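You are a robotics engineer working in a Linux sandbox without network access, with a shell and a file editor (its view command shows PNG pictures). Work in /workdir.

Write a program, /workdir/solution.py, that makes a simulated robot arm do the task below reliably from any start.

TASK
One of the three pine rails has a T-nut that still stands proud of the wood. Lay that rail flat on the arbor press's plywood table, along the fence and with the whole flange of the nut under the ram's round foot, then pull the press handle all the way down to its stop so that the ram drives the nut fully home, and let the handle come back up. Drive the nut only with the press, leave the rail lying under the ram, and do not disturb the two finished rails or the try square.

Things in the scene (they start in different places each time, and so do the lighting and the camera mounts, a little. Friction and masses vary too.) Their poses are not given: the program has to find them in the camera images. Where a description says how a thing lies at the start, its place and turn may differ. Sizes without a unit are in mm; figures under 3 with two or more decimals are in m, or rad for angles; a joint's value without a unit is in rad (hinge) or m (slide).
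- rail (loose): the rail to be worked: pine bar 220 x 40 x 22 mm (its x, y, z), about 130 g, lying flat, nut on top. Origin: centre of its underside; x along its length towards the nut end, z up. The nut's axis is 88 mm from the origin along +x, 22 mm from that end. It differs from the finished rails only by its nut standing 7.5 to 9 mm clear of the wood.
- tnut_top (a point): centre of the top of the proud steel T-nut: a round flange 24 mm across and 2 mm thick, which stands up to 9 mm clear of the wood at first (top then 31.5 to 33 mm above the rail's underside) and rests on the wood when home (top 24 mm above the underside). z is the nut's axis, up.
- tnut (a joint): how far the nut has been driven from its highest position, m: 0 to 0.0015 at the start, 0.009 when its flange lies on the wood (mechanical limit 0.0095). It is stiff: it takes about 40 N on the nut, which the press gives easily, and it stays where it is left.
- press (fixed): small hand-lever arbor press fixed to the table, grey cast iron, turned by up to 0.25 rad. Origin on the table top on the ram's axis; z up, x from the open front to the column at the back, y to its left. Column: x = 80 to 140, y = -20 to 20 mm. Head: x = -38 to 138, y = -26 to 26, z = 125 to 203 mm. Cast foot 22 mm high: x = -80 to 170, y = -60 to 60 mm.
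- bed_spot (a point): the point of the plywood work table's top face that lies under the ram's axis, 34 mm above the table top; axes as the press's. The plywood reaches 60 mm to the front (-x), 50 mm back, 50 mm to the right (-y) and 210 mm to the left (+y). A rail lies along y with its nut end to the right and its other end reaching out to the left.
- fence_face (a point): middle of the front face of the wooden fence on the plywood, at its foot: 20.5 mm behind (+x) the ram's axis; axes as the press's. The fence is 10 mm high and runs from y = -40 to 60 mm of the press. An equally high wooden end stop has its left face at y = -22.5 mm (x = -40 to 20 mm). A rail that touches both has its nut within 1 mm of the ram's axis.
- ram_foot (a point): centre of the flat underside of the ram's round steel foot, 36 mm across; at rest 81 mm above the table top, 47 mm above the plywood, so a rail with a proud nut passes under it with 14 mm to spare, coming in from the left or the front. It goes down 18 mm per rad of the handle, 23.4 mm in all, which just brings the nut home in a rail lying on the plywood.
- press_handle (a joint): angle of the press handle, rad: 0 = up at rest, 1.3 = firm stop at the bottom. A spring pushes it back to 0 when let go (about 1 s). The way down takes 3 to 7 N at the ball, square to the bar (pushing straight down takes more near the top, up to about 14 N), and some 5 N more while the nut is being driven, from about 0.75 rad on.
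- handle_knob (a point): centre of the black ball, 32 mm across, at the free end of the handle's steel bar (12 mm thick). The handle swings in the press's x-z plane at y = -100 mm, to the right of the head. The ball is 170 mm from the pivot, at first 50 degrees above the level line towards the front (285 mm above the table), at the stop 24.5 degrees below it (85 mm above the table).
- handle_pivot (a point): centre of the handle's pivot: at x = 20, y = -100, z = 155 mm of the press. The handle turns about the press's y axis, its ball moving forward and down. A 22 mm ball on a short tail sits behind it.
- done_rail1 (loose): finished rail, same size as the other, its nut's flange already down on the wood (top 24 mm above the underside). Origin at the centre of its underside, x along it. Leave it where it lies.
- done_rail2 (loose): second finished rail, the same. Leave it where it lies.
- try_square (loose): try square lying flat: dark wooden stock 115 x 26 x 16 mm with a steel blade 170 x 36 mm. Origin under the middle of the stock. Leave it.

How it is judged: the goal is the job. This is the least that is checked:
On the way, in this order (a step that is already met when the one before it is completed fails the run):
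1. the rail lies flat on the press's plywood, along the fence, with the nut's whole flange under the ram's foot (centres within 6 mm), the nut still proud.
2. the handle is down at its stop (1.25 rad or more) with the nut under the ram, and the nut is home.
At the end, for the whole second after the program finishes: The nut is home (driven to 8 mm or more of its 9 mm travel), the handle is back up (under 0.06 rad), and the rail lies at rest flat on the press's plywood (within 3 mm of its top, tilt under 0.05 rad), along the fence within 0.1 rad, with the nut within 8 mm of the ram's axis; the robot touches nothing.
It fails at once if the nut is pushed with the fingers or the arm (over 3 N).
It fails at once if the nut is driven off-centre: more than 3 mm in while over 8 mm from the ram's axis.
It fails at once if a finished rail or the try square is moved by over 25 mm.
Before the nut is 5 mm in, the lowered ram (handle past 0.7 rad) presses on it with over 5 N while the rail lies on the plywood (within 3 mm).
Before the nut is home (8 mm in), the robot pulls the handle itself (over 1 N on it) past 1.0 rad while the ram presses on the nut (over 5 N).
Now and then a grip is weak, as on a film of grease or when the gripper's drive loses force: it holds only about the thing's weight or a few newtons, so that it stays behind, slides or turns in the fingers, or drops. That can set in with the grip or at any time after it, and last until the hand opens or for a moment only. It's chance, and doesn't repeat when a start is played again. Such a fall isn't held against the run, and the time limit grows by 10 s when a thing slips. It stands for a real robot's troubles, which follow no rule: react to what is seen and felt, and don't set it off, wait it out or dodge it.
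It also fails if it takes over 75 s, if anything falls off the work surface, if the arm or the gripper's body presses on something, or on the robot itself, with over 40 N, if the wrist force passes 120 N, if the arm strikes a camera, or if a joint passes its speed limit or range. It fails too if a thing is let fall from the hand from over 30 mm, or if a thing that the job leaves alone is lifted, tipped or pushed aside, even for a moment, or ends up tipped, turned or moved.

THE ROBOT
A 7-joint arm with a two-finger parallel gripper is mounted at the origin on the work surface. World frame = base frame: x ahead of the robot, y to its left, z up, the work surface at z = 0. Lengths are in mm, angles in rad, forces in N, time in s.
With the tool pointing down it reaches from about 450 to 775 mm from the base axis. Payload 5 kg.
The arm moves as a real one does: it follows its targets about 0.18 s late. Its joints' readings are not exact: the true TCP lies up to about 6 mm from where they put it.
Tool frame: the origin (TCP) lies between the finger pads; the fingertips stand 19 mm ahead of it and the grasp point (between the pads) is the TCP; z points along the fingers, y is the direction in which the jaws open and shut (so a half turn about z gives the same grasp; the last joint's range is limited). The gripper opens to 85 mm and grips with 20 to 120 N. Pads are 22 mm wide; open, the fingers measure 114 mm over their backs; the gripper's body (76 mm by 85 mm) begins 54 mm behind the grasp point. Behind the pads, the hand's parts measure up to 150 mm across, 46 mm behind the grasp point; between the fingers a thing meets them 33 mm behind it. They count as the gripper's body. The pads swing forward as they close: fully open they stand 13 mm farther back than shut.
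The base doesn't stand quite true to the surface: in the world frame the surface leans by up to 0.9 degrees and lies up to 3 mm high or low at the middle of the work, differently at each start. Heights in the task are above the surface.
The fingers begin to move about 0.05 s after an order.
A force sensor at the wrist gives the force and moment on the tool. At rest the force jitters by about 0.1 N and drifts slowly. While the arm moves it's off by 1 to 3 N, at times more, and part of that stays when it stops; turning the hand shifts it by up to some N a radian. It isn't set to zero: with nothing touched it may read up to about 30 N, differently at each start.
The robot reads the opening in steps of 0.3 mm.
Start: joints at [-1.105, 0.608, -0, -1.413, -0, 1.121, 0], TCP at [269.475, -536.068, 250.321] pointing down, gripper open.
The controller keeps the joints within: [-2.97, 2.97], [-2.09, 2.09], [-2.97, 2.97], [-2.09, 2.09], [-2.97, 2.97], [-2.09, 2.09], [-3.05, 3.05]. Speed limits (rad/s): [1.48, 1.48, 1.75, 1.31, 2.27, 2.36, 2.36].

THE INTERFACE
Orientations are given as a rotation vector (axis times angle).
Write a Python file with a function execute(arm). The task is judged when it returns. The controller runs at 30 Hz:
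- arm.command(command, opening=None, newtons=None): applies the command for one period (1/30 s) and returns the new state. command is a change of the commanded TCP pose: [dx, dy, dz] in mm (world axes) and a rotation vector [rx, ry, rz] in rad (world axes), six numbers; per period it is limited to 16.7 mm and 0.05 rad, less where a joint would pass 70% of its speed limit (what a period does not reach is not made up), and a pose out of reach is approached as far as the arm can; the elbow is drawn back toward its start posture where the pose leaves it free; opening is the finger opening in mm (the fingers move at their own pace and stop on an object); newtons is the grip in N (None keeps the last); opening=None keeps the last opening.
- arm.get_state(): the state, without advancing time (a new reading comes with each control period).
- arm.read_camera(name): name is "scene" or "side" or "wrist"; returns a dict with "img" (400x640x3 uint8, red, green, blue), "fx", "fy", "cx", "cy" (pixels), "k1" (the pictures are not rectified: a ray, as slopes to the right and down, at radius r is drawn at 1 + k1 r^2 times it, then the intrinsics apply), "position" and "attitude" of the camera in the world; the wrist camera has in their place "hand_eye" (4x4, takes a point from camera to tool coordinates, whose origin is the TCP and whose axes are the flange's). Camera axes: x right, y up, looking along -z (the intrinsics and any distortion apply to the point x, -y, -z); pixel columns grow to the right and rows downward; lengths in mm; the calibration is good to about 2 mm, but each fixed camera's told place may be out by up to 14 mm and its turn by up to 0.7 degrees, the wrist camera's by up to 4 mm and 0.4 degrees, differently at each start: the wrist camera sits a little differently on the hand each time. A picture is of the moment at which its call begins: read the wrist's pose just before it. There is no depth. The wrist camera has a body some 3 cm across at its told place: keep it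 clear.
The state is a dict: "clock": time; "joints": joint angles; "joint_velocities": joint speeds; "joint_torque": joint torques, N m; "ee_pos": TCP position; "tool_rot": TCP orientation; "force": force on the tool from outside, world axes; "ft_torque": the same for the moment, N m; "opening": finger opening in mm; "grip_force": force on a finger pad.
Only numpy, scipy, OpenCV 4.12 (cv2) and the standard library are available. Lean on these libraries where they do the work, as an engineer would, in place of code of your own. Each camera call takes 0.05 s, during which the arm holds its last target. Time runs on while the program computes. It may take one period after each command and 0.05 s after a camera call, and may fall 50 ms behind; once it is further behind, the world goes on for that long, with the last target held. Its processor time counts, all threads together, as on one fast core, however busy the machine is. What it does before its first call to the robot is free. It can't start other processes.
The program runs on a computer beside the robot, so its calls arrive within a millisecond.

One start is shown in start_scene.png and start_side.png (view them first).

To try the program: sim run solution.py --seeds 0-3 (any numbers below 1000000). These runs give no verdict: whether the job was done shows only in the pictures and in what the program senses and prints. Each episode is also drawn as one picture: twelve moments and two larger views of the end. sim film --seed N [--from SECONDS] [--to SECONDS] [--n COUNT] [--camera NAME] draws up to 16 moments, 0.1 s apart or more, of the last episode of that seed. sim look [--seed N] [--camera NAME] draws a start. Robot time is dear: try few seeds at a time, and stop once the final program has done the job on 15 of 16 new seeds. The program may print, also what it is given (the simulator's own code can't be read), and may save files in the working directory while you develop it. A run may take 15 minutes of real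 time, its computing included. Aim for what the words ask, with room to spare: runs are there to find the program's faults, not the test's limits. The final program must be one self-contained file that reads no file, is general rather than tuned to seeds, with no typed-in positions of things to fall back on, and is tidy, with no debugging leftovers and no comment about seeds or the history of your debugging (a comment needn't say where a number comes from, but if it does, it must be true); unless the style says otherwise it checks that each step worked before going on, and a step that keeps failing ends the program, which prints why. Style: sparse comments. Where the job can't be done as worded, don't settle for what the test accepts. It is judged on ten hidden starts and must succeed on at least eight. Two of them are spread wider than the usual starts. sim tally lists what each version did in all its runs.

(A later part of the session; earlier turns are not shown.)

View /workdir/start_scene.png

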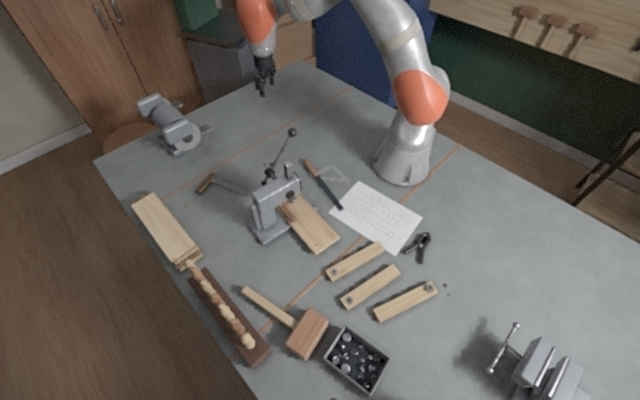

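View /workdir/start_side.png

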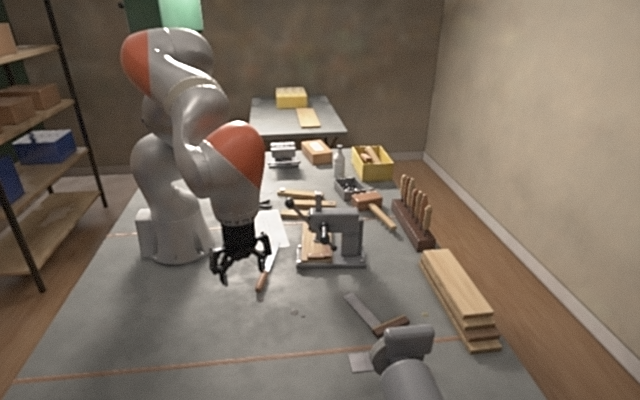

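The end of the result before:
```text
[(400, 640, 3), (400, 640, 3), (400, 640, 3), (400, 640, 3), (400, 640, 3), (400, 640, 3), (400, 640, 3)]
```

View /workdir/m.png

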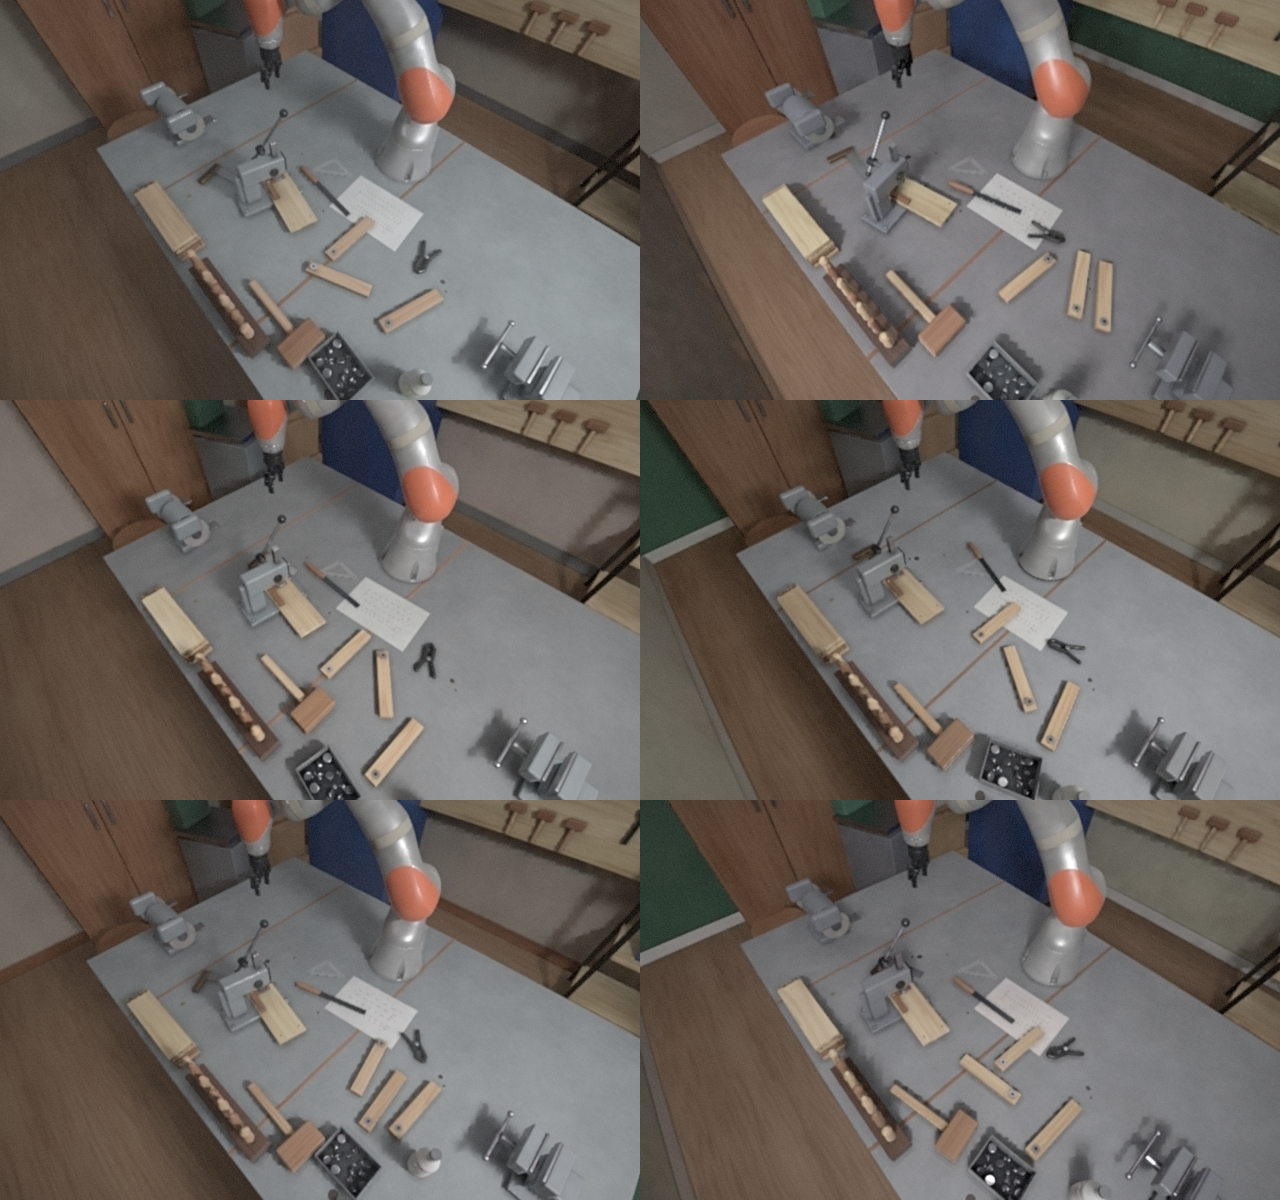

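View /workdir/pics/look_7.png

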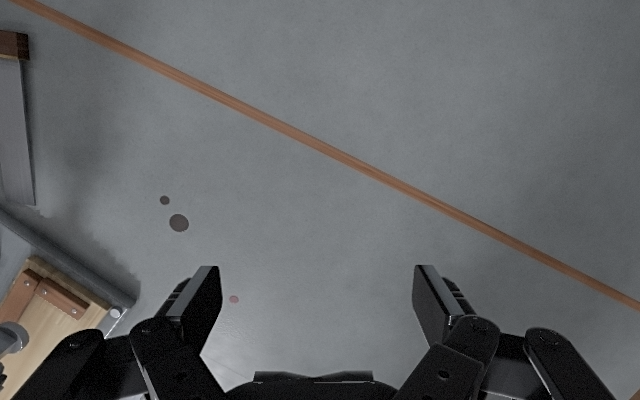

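```bash
cd /workdir; mkdir -p dev data; cat > dev/probe.py <<'E'
import numpy as np, pickle, time
from scipy.spatial.transform import Rotation as R
def execute(arm):
    np.set_printoptions(precision=3,suppress=True)
    s=arm.get_state(); print(s)
    out={}
    for n in ('scene','side','wrist'):
        c=arm.read_camera(n); out[n]=c
        print(n,{k:v for k,v in c.items() if k!='img'})
    print(R.from_rotvec(s['tool_rot']).as_matrix())
    pickle.dump((s,out),open('/workdir/data/probe.pkl','wb'))
E
sim run dev/probe.py --seeds 0
```

```text
seed 0: ran (1.45 s)
  peaks (forces smoothed over 0.04 s; joint_speed as a share of its limit): {'wrist_N': 0.03, 'joint_speed': 0.0}
  printed:
    {'clock': 0.0, 'joints': array([-1.105,  0.608,  0.   , -1.413, -0.   ,  1.121,  0.   ]), 'joint_velocities': array([-0.001, -0.001, -0.001, -0.   ,  0.   ,  0.002,  0.   ]), 'joint_torque': array([ -0.234, -58.001,  -0.568,  24.05 ,  -0.654,  -0.035,   0.042]), 'ee_pos': array([ 269.477, -536.069,  250.322]), 'tool_rot': array([-2.674,  1.649, -0.   ]), 'force': array([  4.616,   8.823, -14.776]), 'ft_torque': array([ 0.276, -0.016,  0.076]), 'grip_force': 0.0, 'opening': 85.425}
    scene {'fx': 301.3250801960696, 'fy': 301.3250801960696, 'cx': 312.6213477522029, 'cy': 195.02544557203103, 'k1': -0.029760355889966256, 'position': array([904.275, 386.602, 987.32 ]), 'attitude': array([0.315, 0.741, 2.305])}
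    side {'fx': 387.2007955489069, 'fy': 387.2007955489069, 'cx': 318.6545687193716, 'cy': 203.48899754398823, 'k1': -0.020235598236732655, 'position': array([  370.826, -1305.383,   792.748]), 'attitude': array([ 1.118, -0.063, -0.098])}
    wrist {'fx': 329.38243645846984, 'fy': 329.38243645846984, 'cx': 323.6340625139139, 'cy': 199.70945791193668, 'k1': -0.03608683169468018, 'hand_eye': array([[  -0.001,    0.953,    0.303,   77.232],
           [   1.   ,    0.001,    0.   ,    4.429],
           [  -0.   ,    0.303,   -0.953, -124.064],
           [   0.   ,    0.   ,    0.   ,    1.   ]])}
    [[ 0.449 -0.893  0.   ]
     [-0.893 -0.449  0.   ]
     [ 0.    -0.    -1.   ]]
1 run
```

```bash
cd /workdir; cat > dev/t0.py <<'E'
import pickle,numpy as np,cv2
from scipy.spatial.transform import Rotation as R
s,o=pickle.load(open('data/probe.pkl','rb'))
def proj(c,P):
    q=(P-c['position'])@R.from_rotvec(c['attitude']).as_matrix()
    u=q[...,0]/-q[...,2];v=q[...,1]/q[...,2];k=1+c['k1']*(u*u+v*v)
    return (c['fx']*u*k+c['cx']).astype('f4'),(c['fy']*v*k+c['cy']).astype('f4')
X,Y=np.meshgrid(np.arange(1000,200,-1.),np.arange(700,-600,-1.),indexing='ij')
im=cv2.remap(o['scene']['img'],*proj(o['scene'],np.dstack([X,Y,X*0+25])),cv2.INTER_CUBIC)
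for x in range(0,800,100): cv2.line(im,(0,x),(1300,x),(0,255,255),1);cv2.putText(im,str(1000-x),(0,x+12),0,.4,(255,255,0))
for x in range(0,1300,100): cv2.line(im,(x,0),(x,800),(0,255,255),1);cv2.putText(im,str(700-x),(x,790),0,.4,(255,255,0))
cv2.imwrite('m.png',im[...,::-1])
E
python3 dev/t0.py
```

View /workdir/m.png

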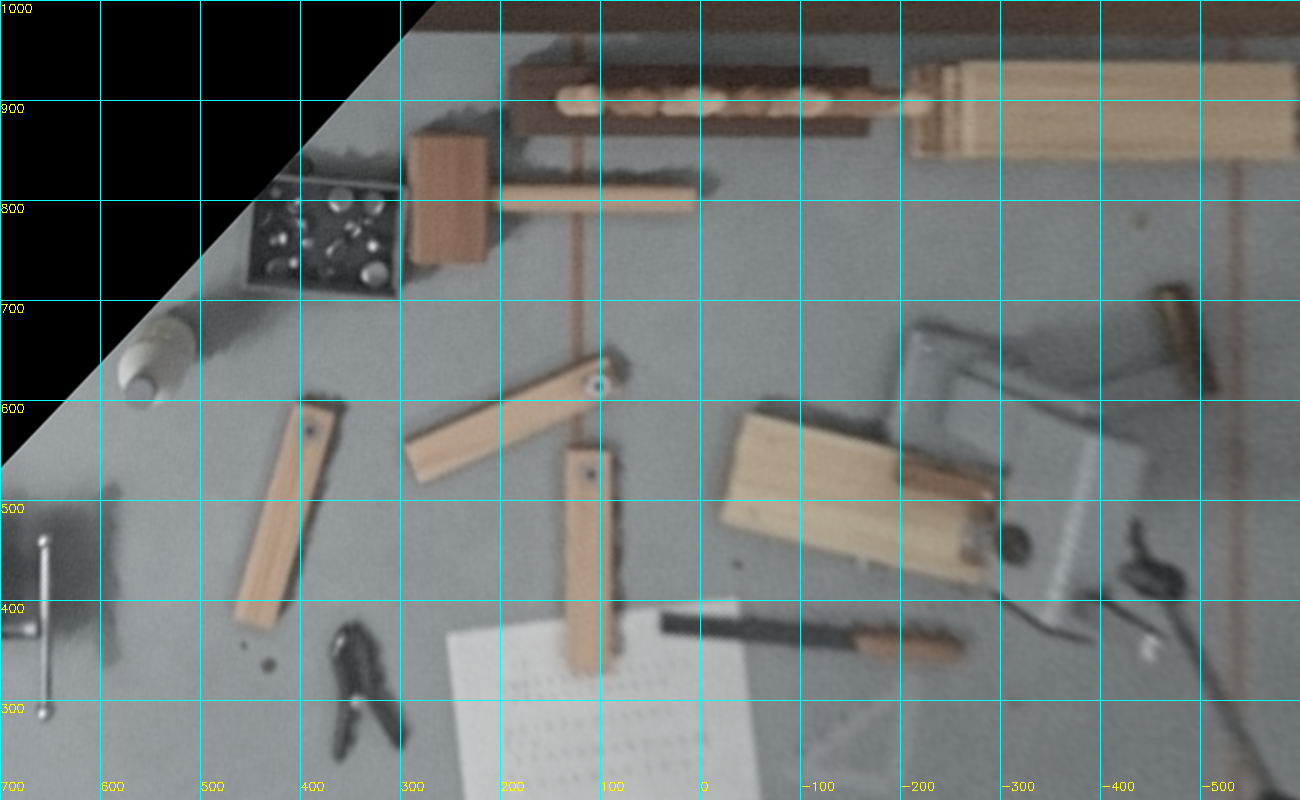

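```bash
cd /workdir; cat > dev/base.py <<'E'
import cv2
import numpy as np
from scipy.optimize import least_squares
from scipy.spatial.transform import Rotation

cv2.setNumThreads(1)
DT = 1 / 30
UP = np.array([0.0, 0.0, 1.0])

class Failure(Exception):
    pass

def wrap(angle):
    return (angle + np.pi) % (2 * np.pi) - np.pi

def turn(vector):
    return Rotation.from_rotvec(vector).as_matrix()

def rotvec(matrix):
    return Rotation.from_matrix(matrix).as_rotvec()

def heading(vector):
    return np.arctan2(vector[1], vector[0])

def hand(yaw, tilt=0.0):
    return turn(UP * yaw) @ turn([0, np.pi + tilt, 0]) @ turn(UP * np.pi)

class View:
    def __init__(self, shot, state=None):
        self.img = shot["img"]
        self.focal = np.array([shot["fx"], shot["fy"]])
        self.centre = np.array([shot["cx"], shot["cy"]])
        self.k1 = shot["k1"]
        if "hand_eye" in shot:
            self.tool = turn(state["tool_rot"])
            self.tcp = np.array(state["ee_pos"])
            eye = np.asarray(shot["hand_eye"])
            self.rot = self.tool @ eye[:3, :3]
            self.pos = self.tcp + self.tool @ eye[:3, 3]
        else:
            self.rot, self.pos = turn(shot["attitude"]), np.array(shot["position"])

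    def project(self, points):
        q = (points - self.pos) @ self.rot
        slope = q[..., :2] * [1, -1] / np.maximum(-q[..., 2:], 1e-3)
        r2 = np.minimum((slope ** 2).sum(-1, keepdims=True), 4.0)
        return slope * (1 + self.k1 * r2) * self.focal + self.centre

def sample(image, pixels):
    return cv2.remap(image, pixels.astype(np.float32), None, cv2.INTER_LINEAR)

def woodness(img):
    f = img.astype(np.float32)
    return (f[..., 0] - f[..., 2]) / (f[..., 0] + f[..., 2] + 30)

def find_boards(view, height, length, width, yaws, count):
    step = 4.0
    span = np.arange(-125, 126) * step
    u, v = np.meshgrid(span, span, indexing="ij")
    wood = woodness(cv2.GaussianBlur(view.img, (0, 0), 0.7))
    xs, ys = np.arange(150, 950, step), np.arange(-650, 800, step)
    x, y = np.meshgrid(xs, ys, indexing="ij")
    top = sample(wood, view.project(np.dstack([x, y, np.full_like(x, height)])))
    return top

class Robot:
    def __init__(self, arm):
        self.arm = arm
        self.state = arm.get_state()
        self.pos = np.array(self.state["ee_pos"], float)
        self.rot = turn(self.state["tool_rot"])
        self.yaw, self.tilt = heading(self.rot[:, 0]), 0.0

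    def step(self, pos=None, rot=None, **grip):
        pos = self.pos if pos is None else pos
        rot = self.rot if rot is None else rot
        self.state = self.arm.command(np.r_[pos - self.pos, rotvec(rot @ self.rot.T)], **grip)
        self.pos, self.rot = np.array(pos, float), rot

    def wait(self, seconds, **grip):
        for _ in range(round(seconds / DT)):
            self.step(**grip)

    def move(self, pos, yaw=None, tilt=0.0, speed=300.0):
        yaw = self.yaw if yaw is None else heading(pos) + wrap(yaw - heading(pos))
        a = np.array([np.hypot(*self.pos[:2]), heading(self.pos), self.pos[2], self.yaw, self.tilt])
        b = np.array([np.hypot(*pos[:2]), heading(pos), pos[2], yaw, tilt])
        d = b - a
        length = np.linalg.norm([d[0], d[1] * max(a[0], b[0]), d[2]])
        T = max(length / speed, abs(d[3]) / 1.3, abs(d[3] - d[1]) / 1.4, abs(d[4]) / 0.7, 0.1)
        n = int(np.ceil(T / DT))
        w = np.convolve(np.ones(n), np.ones(9))
        for s in np.cumsum(w) / w.sum():
            r, az, z, self.yaw, self.tilt = a + s * d
            self.step(np.array([r * np.cos(az), r * np.sin(az), z]), hand(self.yaw, self.tilt))

    def look(self, name="wrist"):
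        self.state = self.arm.get_state()
        return View(self.arm.read_camera(name), self.state)
E
cat > dev/p2.py <<'E'
import pickle,glob
def execute(arm):
    np.set_printoptions(precision=3,suppress=True)
    r=Robot(arm); out=[]
    def shot(n='wrist'):
        s=arm.get_state(); out.append((n,s,arm.read_camera(n)))
        print(round(s['clock'],2),s['ee_pos']-r.pos,rotvec(turn(s['tool_rot'])@r.rot.T),s['joints'],s['force'])
    shot('scene');shot('side')
    r.move(r.pos+UP*120)
    for p,yaw,t in [((420,-200,370),0,0),((480,-60,300),1.35,0),((510,-100,200),1.35,0),((510,-100,120),1.35,0),((510,-60,120),1.35,0.3),((510,-60,200),1.35,0),((540,100,200),1.35,0),((540,250,200),1.35,0),((540,400,200),1.35,0),((540,250,120),0,0)]:
        r.move(np.array(p,float),yaw,t); r.wait(.5); shot()
    pickle.dump(out,open('/workdir/data/p2.pkl','wb'))
E
python3 -c "
import sys;sys.path.insert(0,'dev')
from base import *
np.set_printoptions(precision=3,suppress=True)
print(hand(0),hand(0,.3),hand(-1.105))"
```

```text
[[ 1.  0.  0.]
 [ 0. -1.  0.]
 [ 0.  0. -1.]] [[ 0.955  0.    -0.296]
 [ 0.    -1.     0.   ]
 [-0.296 -0.    -0.955]] [[ 0.449 -0.893  0.   ]
 [-0.893 -0.449 -0.   ]
 [ 0.     0.    -1.   ]]
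```

```bash
cd /workdir; cat dev/base.py dev/p2.py > dev/run.py; sim run dev/run.py --seeds 0; cat > dev/mont.py <<'E'
import cv2,numpy as np
def mont(I,n=3,f='m.png'):
    I=list(I)
    while len(I)%n: I.append(I[0]*0)
    cv2.imwrite(f,np.vstack([np.hstack(I[i:i+n]) for i in range(0,len(I),n)])[...,::-1])
E
python3 -c "
import sys,pickle;sys.path.insert(0,'dev')
from mont import *
o=pickle.load(open('data/p2.pkl','rb'))
mont([x[2]['img'] for x in o[1:]])"
```

View /workdir/m.png

```text
seed 0: ran (16.97 s)
  peaks (forces smoothed over 0.04 s; joint_speed as a share of its limit): {'wrist_N': 1.9, 'joint_speed': 0.55}
  printed:
    0.0 [0. 0. 0.] [0. 0. 0.] [-1.105  0.608  0.    -1.413 -0.     1.121  0.   ] [  4.616   8.823 -14.776]
    0.05 [-0.003 -0.    -0.   ] [ 0.  0. -0.] [-1.105  0.608 -0.    -1.413  0.     1.121  0.   ] [  4.621   8.818 -14.768]
    2.97 [-0.002 -0.088 -0.   ] [-0.  0. -0.] [-0.648  0.206  0.238 -1.677 -0.051  1.264 -0.399] [  0.338   7.256 -14.827]
    4.85 [-0.02  -0.048  0.015] [-0.     0.    -0.001] [-0.39   0.32   0.327 -1.732 -0.113  1.109 -1.377] [  0.295   1.654 -14.935]
    6.07 [-0.035  0.045  0.085] [ 0.  0. -0.] [-0.336  0.515  0.187 -1.726 -0.116  0.912 -1.451] [  0.465   2.023 -14.764]
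    7.15 [-0.008  0.004  0.101] [0. 0. 0.] [-0.281  0.643  0.115 -1.764 -0.103  0.74  -1.462] [  0.25    2.054 -14.732]
    8.4 [ 0.001 -0.018 -0.008] [ 0. -0.  0.] [ 0.12   0.68  -0.108 -1.739 -0.304  0.826 -1.099] [  0.385   1.753 -13.575]
    9.65 [ 0.001  0.011 -0.071] [-0.  0.  0.] [-0.145  0.497  0.037 -1.745 -0.023  0.9   -1.449] [  0.506   1.549 -14.908]
    11.03 [-0.007 -0.103 -0.003] [0. 0. 0.] [ 0.148  0.566  0.048 -1.631 -0.032  0.945 -1.143] [  0.384   1.782 -14.731]
    12.38 [ 0.009 -0.101 -0.002] [0. 0. 0.] [ 0.403  0.656  0.046 -1.475 -0.033  1.011 -0.893] [  0.251   2.094 -14.799]
    13.73 [ 0.006 -0.105 -0.005] [-0.  0.  0.] [ 0.618  0.823  0.035 -1.175 -0.028  1.145 -0.696] [  0.308   1.884 -14.8  ]
    15.62 [0.001 0.048 0.023] [-0.     0.     0.001] [ 0.564  0.778 -0.195 -1.513  0.179  0.868  0.307] [  0.42    7.11  -14.812]
seed 0 drawn, picture: /workdir/pics/film_2_0.png
1 run
```

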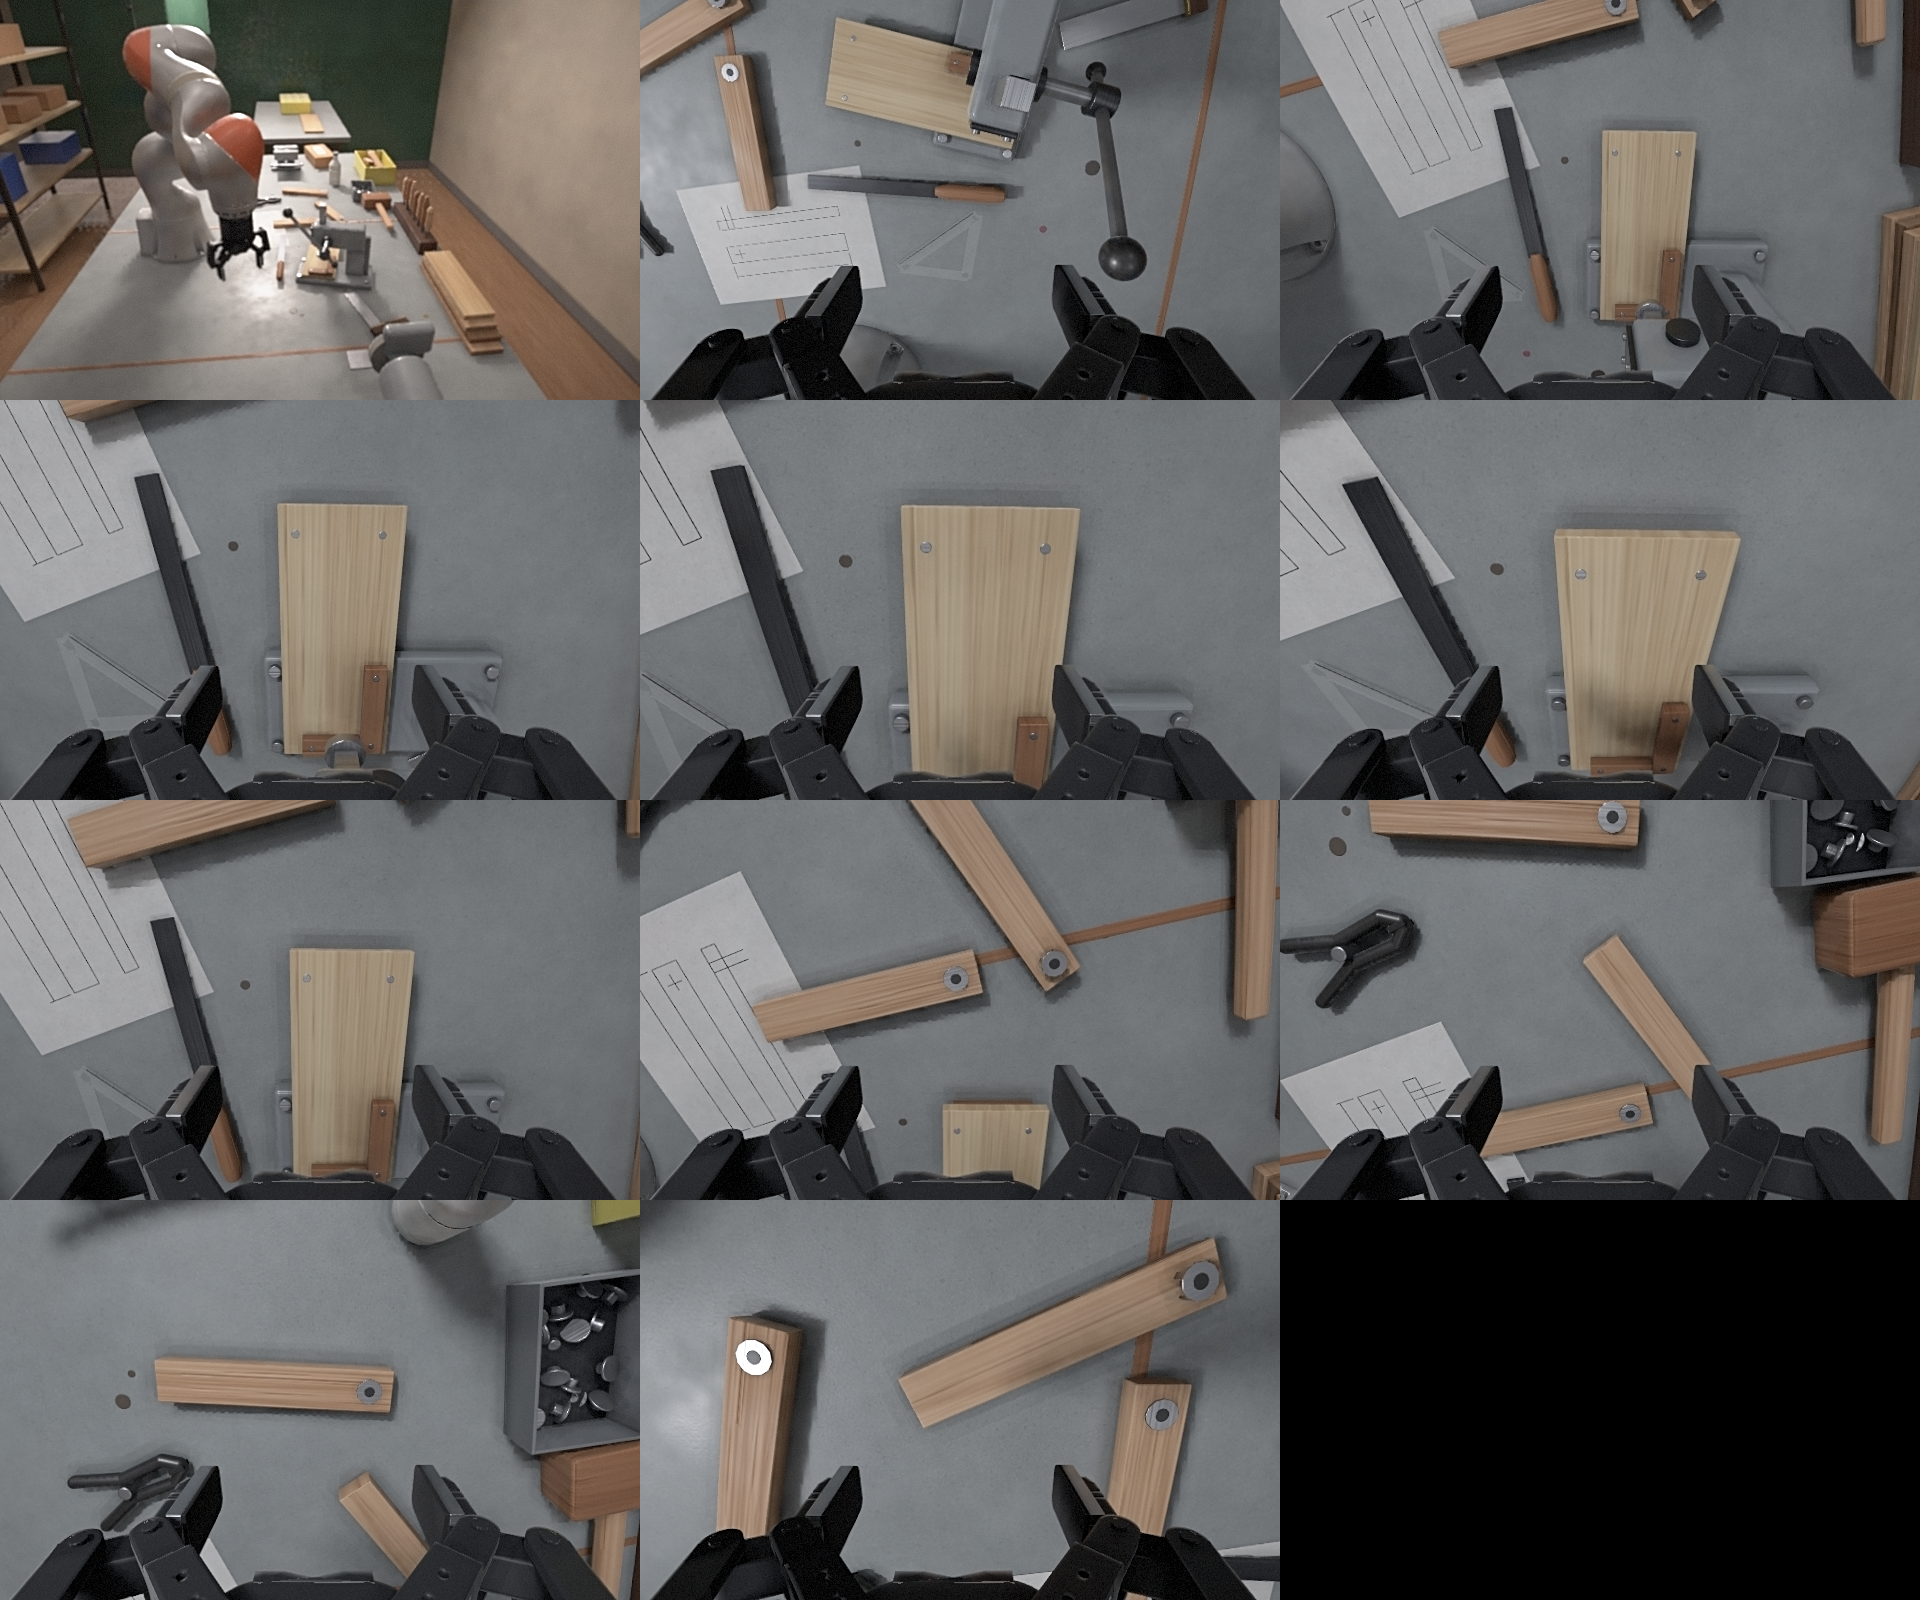

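```bash
cd /workdir; cat > dev/t1.py <<'E'
import sys,pickle;sys.path.insert(0,'dev')
from mont import *
from base import *
o=pickle.load(open('data/p2.pkl','rb'))
n,s,c=o[8]; v=View(c,s)
im=(255*(v.img/255.)**.6).astype('u1')
S=6
im=cv2.resize(im,None,fx=S,fy=S,interpolation=cv2.INTER_CUBIC)
for sy in(-1,1):
  P=np.array([[11,42.7*sy,-31],[11,42.7*sy,6],[-11,42.7*sy,6],[-11,42.7*sy,-31],[11,42.7*sy,-31],[11,42.7*sy,6],[11,50*sy,6]])
  p=v.project(P@v.tool.T+v.tcp);print(p)
  cv2.polylines(im,[((p+.5)*S).astype('i4')],False,(255,0,0),1)
a=np.hstack([im[250*S:370*S,140*S:250*S],im[250*S:370*S,390*S:500*S]])
w=np.hstack([np.clip(woodness(o[i][2]['img'])*600+60,0,255).astype('u1') for i in (4,11)])
w=cv2.cvtColor(cv2.resize(w,(1320,412)),cv2.COLOR_GRAY2RGB)
mont([a,w],1)
E
python3 dev/t1.py
```

View /workdir/m.png

```text
[[182.50802259 304.58792179]
 [216.43203759 253.86297795]
 [221.40965623 296.90064557]
 [191.24898649 357.11111922]
 [182.50802259 304.58792179]
 [216.43203759 253.86297795]
 [199.97738578 253.80956254]]
[[438.72115004 304.57447928]
 [410.92605308 253.73777927]
 [406.94851377 296.83137249]
 [431.67575396 357.1975734 ]
 [438.72115004 304.57447928]
 [410.92605308 253.73777927]
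 [427.45282672 253.6632288 ]]
```

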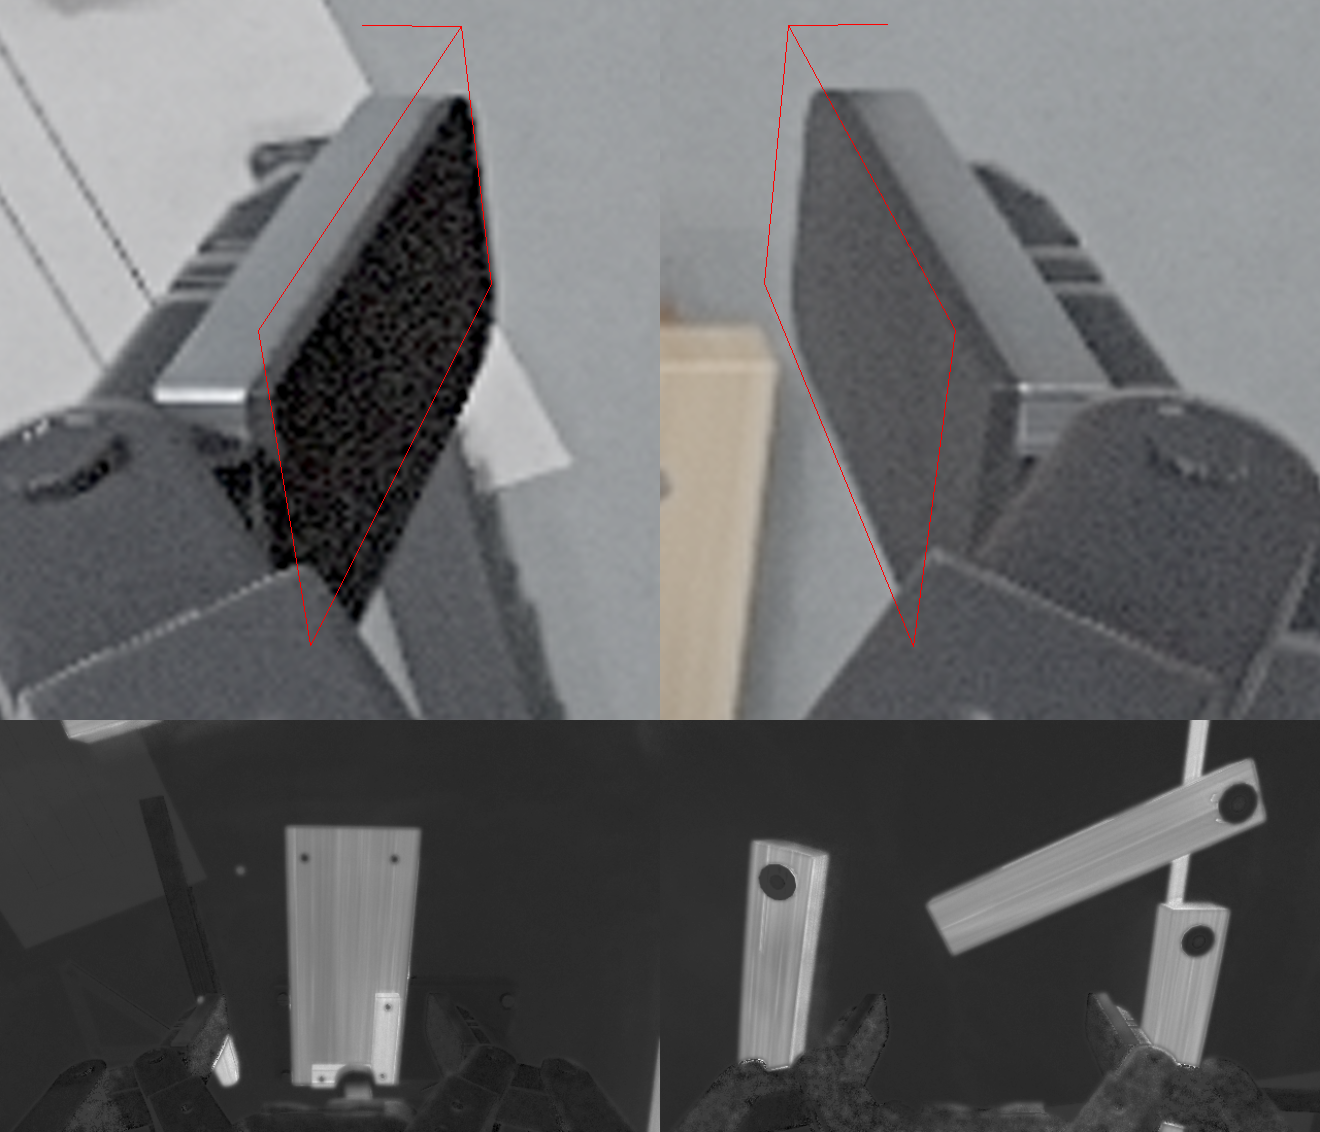

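```bash
cd /workdir; cat > dev/base.py <<'E'
import itertools

import cv2
import numpy as np
from scipy.optimize import least_squares
from scipy.spatial.transform import Rotation

cv2.setNumThreads(1)

DT = 1 / 30
X, Y, Z = np.eye(3)

RAIL = np.array([[-110.0, -20, 0], [110, 20, 22]])
PLYWOOD = np.array([[-60.0, -50, 22], [50, 210, 34]])


class Failure(Exception):
    pass


def wrap(angle):
    return (angle + np.pi) % (2 * np.pi) - np.pi


def heading(vector):
    return np.arctan2(vector[1], vector[0])


def turn(vector):
    return Rotation.from_rotvec(vector).as_matrix()


def frame(position, rotation=(0, 0, 0)):
    pose = np.eye(4)
    pose[:3, :3], pose[:3, 3] = turn(rotation), position
    return pose


def place(pose, points):
    return np.asarray(points) @ pose[:3, :3].T + pose[:3, 3]


def local(pose, points):
    return (np.asarray(points) - pose[:3, 3]) @ pose[:3, :3]


def sample(image, pixels):
    flat = pixels.reshape(len(pixels), -1, 2).astype(np.float32)
    values = cv2.remap(image, flat, None, cv2.INTER_LINEAR, borderMode=cv2.BORDER_REPLICATE)
    return values.reshape(pixels.shape[:-1] + image.shape[2:])


class View:
    """A picture, how wood-coloured each pixel is, and the camera's pose."""

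    def __init__(self, shot, tool, mount):
        self.rgb = cv2.GaussianBlur(shot["img"].astype(np.float32), (0, 0), 0.7)
        red, blue = self.rgb[..., 0], self.rgb[..., 2]
        self.wood = (red - blue) / (red + blue + 30)
        self.wood -= np.percentile(self.wood[::4, ::4], 25)
        self.focal = np.array([shot["fx"], shot["fy"]])
        self.centre = np.array([shot["cx"], shot["cy"]])
        self.k1 = shot["k1"]
        if "hand_eye" in shot:
            self.pose = tool @ shot["hand_eye"] @ mount
        else:
            self.pose = frame(shot["position"], shot["attitude"])

    def project(self, points, pose=None):
        q = local(self.pose if pose is None else pose, points)
        slope = q[..., :2] * [1, -1] / np.maximum(-q[..., 2:], 1.0)
        r2 = np.minimum((slope ** 2).sum(-1, keepdims=True), 4.0)
        return slope * (1 + self.k1 * r2) * self.focal + self.centre

    def ray(self, pixel):
        drawn = slope = (pixel - self.centre) / self.focal
        for _ in range(4):
            slope = drawn / (1 + self.k1 * slope @ slope)
        ray = self.pose[:3, :3] @ [slope[0], -slope[1], -1]
        return ray / np.linalg.norm(ray)

    def sees(self, pixels):
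        return ((pixels > 4) & (pixels < np.array(self.wood.shape[::-1]) - 5)).all(-1)


def wood_map(view, centre, half, step):
    """Top-down map of the level plane through centre: its points, and wood as 0 to 1."""
    span = np.arange(-half, half + step, step)
    u, v = np.meshgrid(span, span, indexing="ij")
    points = centre + np.dstack([u, v, np.zeros_like(u)])
    pixels = view.project(points)
    wood = np.clip((sample(view.wood, pixels) - 0.04) / 0.08, 0, 1) * view.sees(pixels)
    return points, wood.astype(np.float32)


def find_boards(points, wood, inner, outer, yaws, count):
    """Best places for a wooden rectangle with no wood round it, as (score, pose)."""
    step = points[1, 0, 0] - points[0, 0, 0]
    half = int(np.hypot(*np.abs(outer).max(0)) / step) + 1
    grid = np.dstack(np.mgrid[-half:half + 1, -half:half + 1]) * step
    scores = []
    for yaw in yaws:
        q = grid @ turn(Z * yaw)[:2, :2]
        body, whole = (((q >= low) & (q <= high)).all(-1) for low, high in (inner, outer))
        rim = whole & ~body
        scores.append(cv2.filter2D(wood, -1, (body / body.sum() - rim / rim.sum()).astype(np.float32)))
    score, which = np.max(scores, 0), np.argmax(scores, 0)
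    radius = np.hypot(points[..., 0], points[..., 1])
    score[(radius < 330) | (radius > 820)] = -1
    found = []
    for _ in range(count):
        best = np.unravel_index(score.argmax(), score.shape)
        pose = frame(points[best] * [1, 1, 0], Z * yaws[which[best]])
        found.append((score[best], pose))
        q = local(pose, points)[..., :2]
        score[((q >= outer[0]) & (q <= outer[1])).all(-1)] = -1
    return found


def find_plywood(view, centre, half):
    points, wood = wood_map(view, np.array([centre[0], centre[1], 34]), half, 4.0)
    score, pose = find_boards(points, wood, [[-55, -80], [55, 80]], [[-75, -80], [75, 100]],
                              np.arange(-0.6, 0.61, 0.04), 1)[0]
    return score, pose @ frame([5, -130, 0])


def find_rails(view, press):
    points, wood = wood_map(view, np.array([550.0, 100, 18]), 600, 5.0)
    q = local(press, points)[..., :2]
    wood[((q > PLYWOOD[0, :2] - 10) & (q < PLYWOOD[1, :2] + 10)).all(-1)] = 0
    return find_boards(points, wood, [[-110, -22], [110, 22]], [[-130, -36], [130, 36]],
                       np.arange(0, np.pi, 0.07), 5)


def outline(box, eye):
    """Points on the silhouette of a box seen from eye, and the edge direction at each."""
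    points, along = [], []
    for axis, i, j in itertools.product(range(3), (0, 1), (0, 1)):
        a, b = (axis + 1) % 3, (axis + 2) % 3
        if ((eye[a] > box[i, a]) == i) != ((eye[b] > box[j, b]) == j):
            for t in np.arange(box[0, axis] + 4, box[1, axis] - 3, 4.0):
                point = np.empty(3)
                point[[axis, a, b]] = t, box[i, a], box[j, b]
                points.append(point)
                along.append(np.eye(3)[axis])
    return np.array(points), np.array(along)


def match_outline(view, pose, box, reach):
    """Where the wood ends near each silhouette point: model points, pixels, normals."""
    points, along = outline(box, local(pose, view.pose[:3, 3]))
    pixels = view.project(place(pose, points))
    normal = (view.project(place(pose, points + along)) - pixels)[:, ::-1] * [1, -1]
    normal /= np.linalg.norm(normal, axis=1, keepdims=True) + 1e-9
    outward = pixels - view.project(place(pose, box.mean(0)))
    normal *= np.sign((normal * outward).sum(1))[:, None]
    offsets = np.arange(-reach - 1.5, reach + 1.6, 0.25)
    profile = sample(view.wood, pixels[:, None] + normal[:, None] * offsets[:, None])
    fall = profile[:, :-12] - profile[:, 12:]
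    peak = fall.max(1, keepdims=True)
    near = np.abs(np.arange(fall.shape[1]) - fall.argmax(1)[:, None]) <= 6
    weight = np.maximum(fall - 0.6 * peak, 0) * near + 1e-9
    shift = weight @ offsets[6:-6] / weight.sum(1)
    good = (peak[:, 0] > 0.05) & (np.abs(shift) < reach - 0.7) & view.sees(pixels)
    return points[good], (pixels + normal * shift[:, None])[good], normal[good]


def fit_box(views, pose, box, reaches=(10, 5, 3), calibrate=False):
    """Fit a box's pose, and optionally the camera mount, to its outline in the views.

    Returns the pose, the mount's correction and the number of well-matched points.
    """
    spread = np.array([20, 20, 10, 0.02, 0.02, 0.2] + [3, 3, 3, 0.005, 0.005, 0.005] * calibrate)
    start, cameras, x = pose, [view.pose for view in views], np.zeros(len(spread))

    def unpack(x):
        x = np.r_[x * spread, np.zeros(6)]
        return start @ frame(x[:3], x[3:6]), frame(x[6:9], x[9:12])

    def misfit(x):
        pose, mount = unpack(x)
        return np.concatenate([
            ((view.project(place(pose, points), camera @ mount) - pixels) * normal).sum(1)
            for view, camera, (points, pixels, normal) in zip(views, cameras, matches)])

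    for reach in reaches:
        matches = [match_outline(view, pose, box, reach) for view in views]
        x = least_squares(lambda x: np.r_[misfit(x), x, x], x, loss="cauchy", f_scale=reach / 4,
                          max_nfev=12, ftol=1e-4).x
        pose, mount = unpack(x)
        for view, camera in zip(views, cameras):
            view.pose = camera @ mount
    return pose, mount, int((np.abs(misfit(x)) < 1.5).sum())


def hand(yaw, tilt=0.0):
    """Tool pointing down, its camera side towards yaw, leaning to that side by tilt."""
    return turn(Z * yaw) @ turn(Y * tilt) @ turn(X * np.pi)


class Robot:
    def __init__(self, arm):
        self.arm = arm
        self.state = arm.get_state()
        self.pos = np.array(self.state["ee_pos"], float)
        self.rot = turn(self.state["tool_rot"])
        self.yaw, self.tilt = heading(self.rot[:, 0]), 0.0
        self.mount = np.eye(4)

    def step(self, pos=None, rot=None, **grip):
        pos = self.pos if pos is None else pos
        rot = self.rot if rot is None else rot
        change = np.r_[pos - self.pos, Rotation.from_matrix(rot @ self.rot.T).as_rotvec()]
        self.state = self.arm.command(change, **grip)
        self.pos, self.rot = np.array(pos, float), rot

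    def wait(self, seconds, **grip):
        for _ in range(round(seconds / DT)):
            self.step(**grip)

    def move(self, pos, yaw=None, tilt=0.0, speed=300.0):
        yaw = self.yaw if yaw is None else heading(pos) + wrap(yaw - heading(pos))
        a = np.array([np.hypot(*self.pos[:2]), heading(self.pos), self.pos[2], self.yaw, self.tilt])
        d = np.array([np.hypot(*pos[:2]), heading(pos), pos[2], yaw, tilt]) - a
        length = np.linalg.norm([d[0], d[1] * a[0], d[2]])
        seconds = max(length / speed, abs(d[3]) / 1.3, abs(d[3] - d[1]) / 1.4, abs(d[4]) / 0.7, 0.1)
        pace = np.convolve(np.ones(int(np.ceil(seconds / DT))), np.ones(8))
        for share in np.cumsum(pace) / pace.sum():
            r, azimuth, z, self.yaw, self.tilt = a + share * d
            self.step(np.array([r * np.cos(azimuth), r * np.sin(azimuth), z]), hand(self.yaw, self.tilt))

    def look(self, name="wrist"):
        self.state = self.arm.get_state()
        tool = frame(self.state["ee_pos"], self.state["tool_rot"])
        return View(self.arm.read_camera(name), tool, self.mount)
E
cat > dev/t2.py <<'E'
import sys,pickle,time;sys.path.insert(0,'dev')
from mont import *
from base import *
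np.set_printoptions(precision=3,suppress=True)
o=pickle.load(open('data/p2.pkl','rb'))
V=[View(c,frame(s['ee_pos'],s['tool_rot']),np.eye(4)) for n,s,c in o]
t=time.time()
sc,P=find_plywood(V[0],[550,0],500);print(sc,P[:3,3],heading(P[:,0]),time.time()-t)
for s,p in find_rails(V[0],P):print(s,p[:3,3],heading(p[:,0]))
print(time.time()-t)
sc,P=find_plywood(V[4],place(P,[0,130,0]),160);print(sc,P[:3,3],heading(P[:,0]),time.time()-t)
P,M,n=fit_box(V[2:8],P,PLYWOOD,(14,8,4,3),True);print(P,M,n,time.time()-t)
def draw(v,P,box):
    im=np.ascontiguousarray(v.rgb.astype('u1'))
    for p in v.project(place(P,outline(box,local(P,v.pose[:3,3]))[0])): cv2.circle(im,tuple(np.clip(np.round(p),-999,9999).astype(int)),0,(255,0,0))
    return im
mont([draw(v,P,PLYWOOD) for v in V[2:8]])
for v in V[2:8]:
    a,b,c=match_outline(v,P,PLYWOOD,3); r=((v.project(place(P,a))-b)*c).sum(1);print(len(r),np.median(r),r.std())
v=V[8];T=frame(o[8][1]['ee_pos'],o[8][1]['tool_rot'])
print(v.project(place(T,[[11,-42.7,6],[11,42.7,6]]),v.pose@M))
E
python3 dev/t2.py
```

View /workdir/m.png

```text
0.80756724 [ 495.955 -231.462    0.   ] -0.23999999999999969 0.9116690158843994
0.7874982 [485. 415.   0.] 2.87
0.73762584 [440. 110.   0.] 0.0
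0.7148513 [580. 190.   0.] 2.0300000000000002
0.54315686 [800. 105.   0.] 1.54
0.37129623 [765. 270.   0.] 0.07
2.0217397212982178
0.9502782 [ 500.812 -240.651    0.   ] -0.23999999999999969 2.346302032470703
[[   0.968    0.251    0.017  495.468]
 [  -0.25     0.968   -0.02  -237.82 ]
 [  -0.022    0.015    1.       3.267]
 [   0.       0.       0.       1.   ]] [[ 1.     0.015 -0.01  -6.045]
 [-0.015  1.    -0.004  0.267]
 [ 0.01   0.004  1.    -0.815]
 [ 0.     0.     0.     1.   ]] 791 2.7061917781829834
134 -0.34150529213771386 0.6916172084757857
174 -0.17775128315764244 0.7826782974279862
171 -0.10152766760467424 0.948278257464333
118 0.1388758916711499 0.6695503848242219
162 0.32153106751957305 0.7236849351517527
158 -0.2709120436975808 0.8150373135937815
[[226.75  257.795]
 [422.429 254.355]]
```

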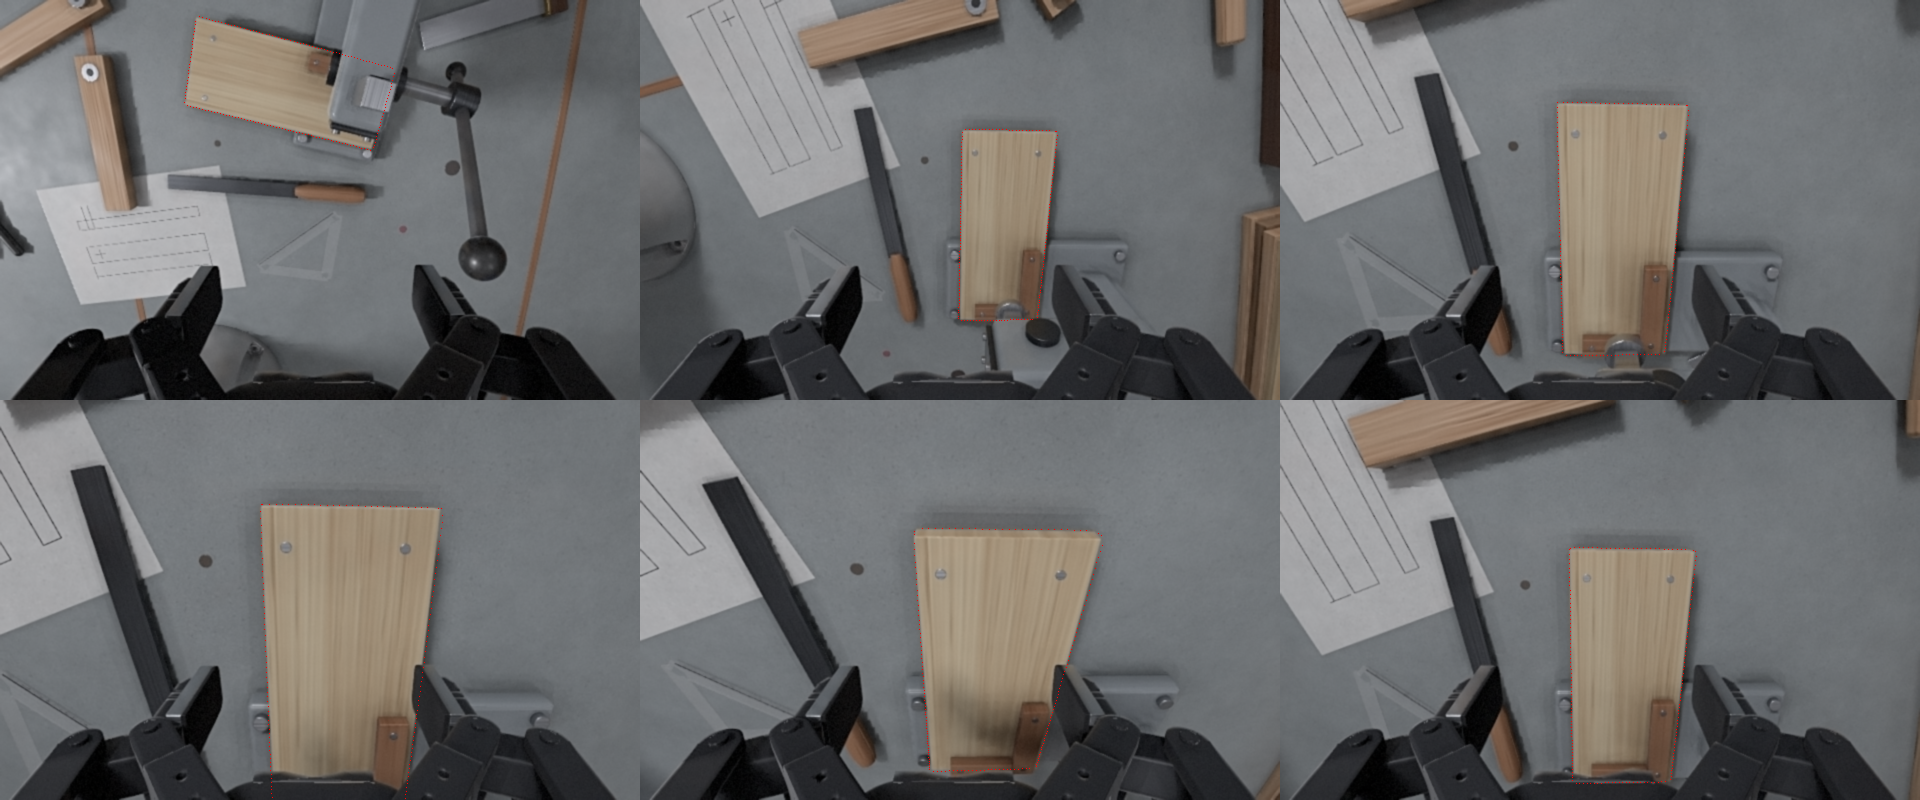

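```bash
cd /workdir; cat > dev/p3.py <<'E'
import pickle,time
def execute(arm):
    np.set_printoptions(precision=3,suppress=True)
    r=Robot(arm); out=[]
    def shot(n='wrist'):
        s=arm.get_state(); c=arm.read_camera(n); out.append((n,s,c))
        return View(c,frame(s['ee_pos'],s['tool_rot']),np.eye(4))
    v=shot('scene')
    sc,P=find_plywood(v,[550,0],400); rails=find_rails(v,P)
    print(arm.get_state()['clock'],sc,P[:3,3],heading(P[:,0]))
    for s,p in rails: print(round(s,2),p[:3,3],heading(p[:,0]))
    shot()
    yaw=heading(P[:,0])
    r.move(r.pos*[1,1,0]+Z*360)
    r.move(place(P,[0,130,360]),yaw-np.pi/2)
    for p,y in [((0,130,230),-1),((0,130,230),0),((0,130,230),1),((0,130,130),1)]:
        r.move(place(P,p),yaw+y*np.pi/2); r.wait(.4); shot()
    r.move(place(P,(0,150,230)))
    for s,p in sorted(rails[:3],key=lambda x:heading(x[1][:3,3])):
        c=p[:3,3]; a=heading(c)
        for side in(-80,80):
            r.move(place(frame(c,Z*a),[-20,side,230]),a); r.wait(.4); shot()
    pickle.dump(out,open('/workdir/data/p3_%d.pkl'%int(out[0][2]['fx']*1000),'wb'))
    print(int(out[0][2]['fx']*1000))
E
cat dev/base.py dev/p3.py > dev/run.py; sim run dev/run.py --seeds 0-5
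```

```text
seed 0: ran (18.77 s, 0.41 s of it while the program computed)
  peaks (forces smoothed over 0.04 s; joint_speed as a share of its limit): {'wrist_N': 2.25, 'joint_speed': 0.59}
  printed:
    0.4583 0.80756724 [ 495.955 -231.462    0.   ] -0.23999999999999969
    0.79 [485. 415.   0.] 2.87
    0.74 [440. 110.   0.] 0.0
    0.71 [580. 190.   0.] 2.0300000000000002
    0.54 [800. 105.   0.] 1.54
    0.37 [765. 270.   0.] 0.07
    301325
seed 1: ran (18.75 s, 0.42 s of it while the program computed)
  peaks (forces smoothed over 0.04 s; joint_speed as a share of its limit): {'wrist_N': 2.12, 'joint_speed': 0.55}
  printed:
    0.4667 0.77057236 [ 556.727 -238.415    0.   ] 0.20000000000000076
    0.78 [485. 295.   0.] 3.0100000000000002
    0.75 [385. 420.   0.] 0.42
    0.73 [365. 495.   0.] 0.49
    0.52 [790.  85.   0.] 1.6099999999999999
    0.37 [ 395. -155.    0.] 1.8900000000000001
    301325
seed 2: ran (18.97 s, 0.43 s of it while the program computed)
  peaks (forces smoothed over 0.04 s; joint_speed as a share of its limit): {'wrist_N': 2.12, 'joint_speed': 0.7}
  printed:
    0.4833 0.8253825 [ 522.225 -205.136    0.   ] -0.15999999999999956
    0.83 [645. 440.   0.] 0.0
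    0.77 [515. 290.   0.] 0.77
    0.69 [525. 135.   0.] 0.0
    0.46 [740.  55.   0.] 1.6099999999999999
    0.37 [700. 215.   0.] 0.07
    301325
seed 3: ran (18.8 s, 0.5 s of it while the program computed)
  peaks (forces smoothed over 0.04 s; joint_speed as a share of its limit): {'wrist_N': 2.12, 'joint_speed': 0.65}
  printed:
    0.55 0.86015147 [ 565.797 -302.096    0.   ] -0.03999999999999948
    0.81 [515. 425.   0.] 0.21000000000000002
    0.78 [515. 260.   0.] 1.0500000000000003
    0.75 [405.  75.   0.] 0.0
    0.55 [815.  90.   0.] 1.6099999999999999
    0.35 [770. 270.   0.] 0.0
    301325
seed 4: ran (18.53 s, 0.37 s of it while the program computed)
  peaks (forces smoothed over 0.04 s; joint_speed as a share of its limit): {'wrist_N': 2.14, 'joint_speed': 0.56}
  printed:
    0.4167 0.8211508 [ 549.073 -224.402    0.   ] -0.19999999999999962
    0.78 [485. 425.   0.] 3.08
    0.76 [530. 340.   0.] 0.07
    0.76 [475. 235.   0.] 0.21000000000000002
    0.55 [805. 105.   0.] 1.54
    0.37 [770. 275.   0.] 3.08
    301325
seed 5: ran (19.32 s, 0.29 s of it while the program computed)
  peaks (forces smoothed over 0.04 s; joint_speed as a share of its limit): {'wrist_N': 2.12, 'joint_speed': 0.7}
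  printed:
    0.3417 0.832607 [ 591.401 -233.664    0.   ] -0.11999999999999955
    0.84 [530. 425.   0.] 0.0
    0.74 [410. 180.   0.] 0.0
    0.67 [570. 190.   0.] 1.7500000000000002
    0.56 [800. 110.   0.] 1.8200000000000003
    0.37 [760. 265.   0.] 0.28
    301325
seed 0 drawn, picture: /workdir/pics/film_8_0.png
seed 1 drawn, picture: /workdir/pics/film_8_1.png
seed 2 drawn, picture: /workdir/pics/film_8_2.png
seed 3 drawn, picture: /workdir/pics/film_8_3.png
seed 4 drawn, picture: /workdir/pics/film_8_4.png
seed 5 drawn, picture: /workdir/pics/film_8_5.png
6 run
```

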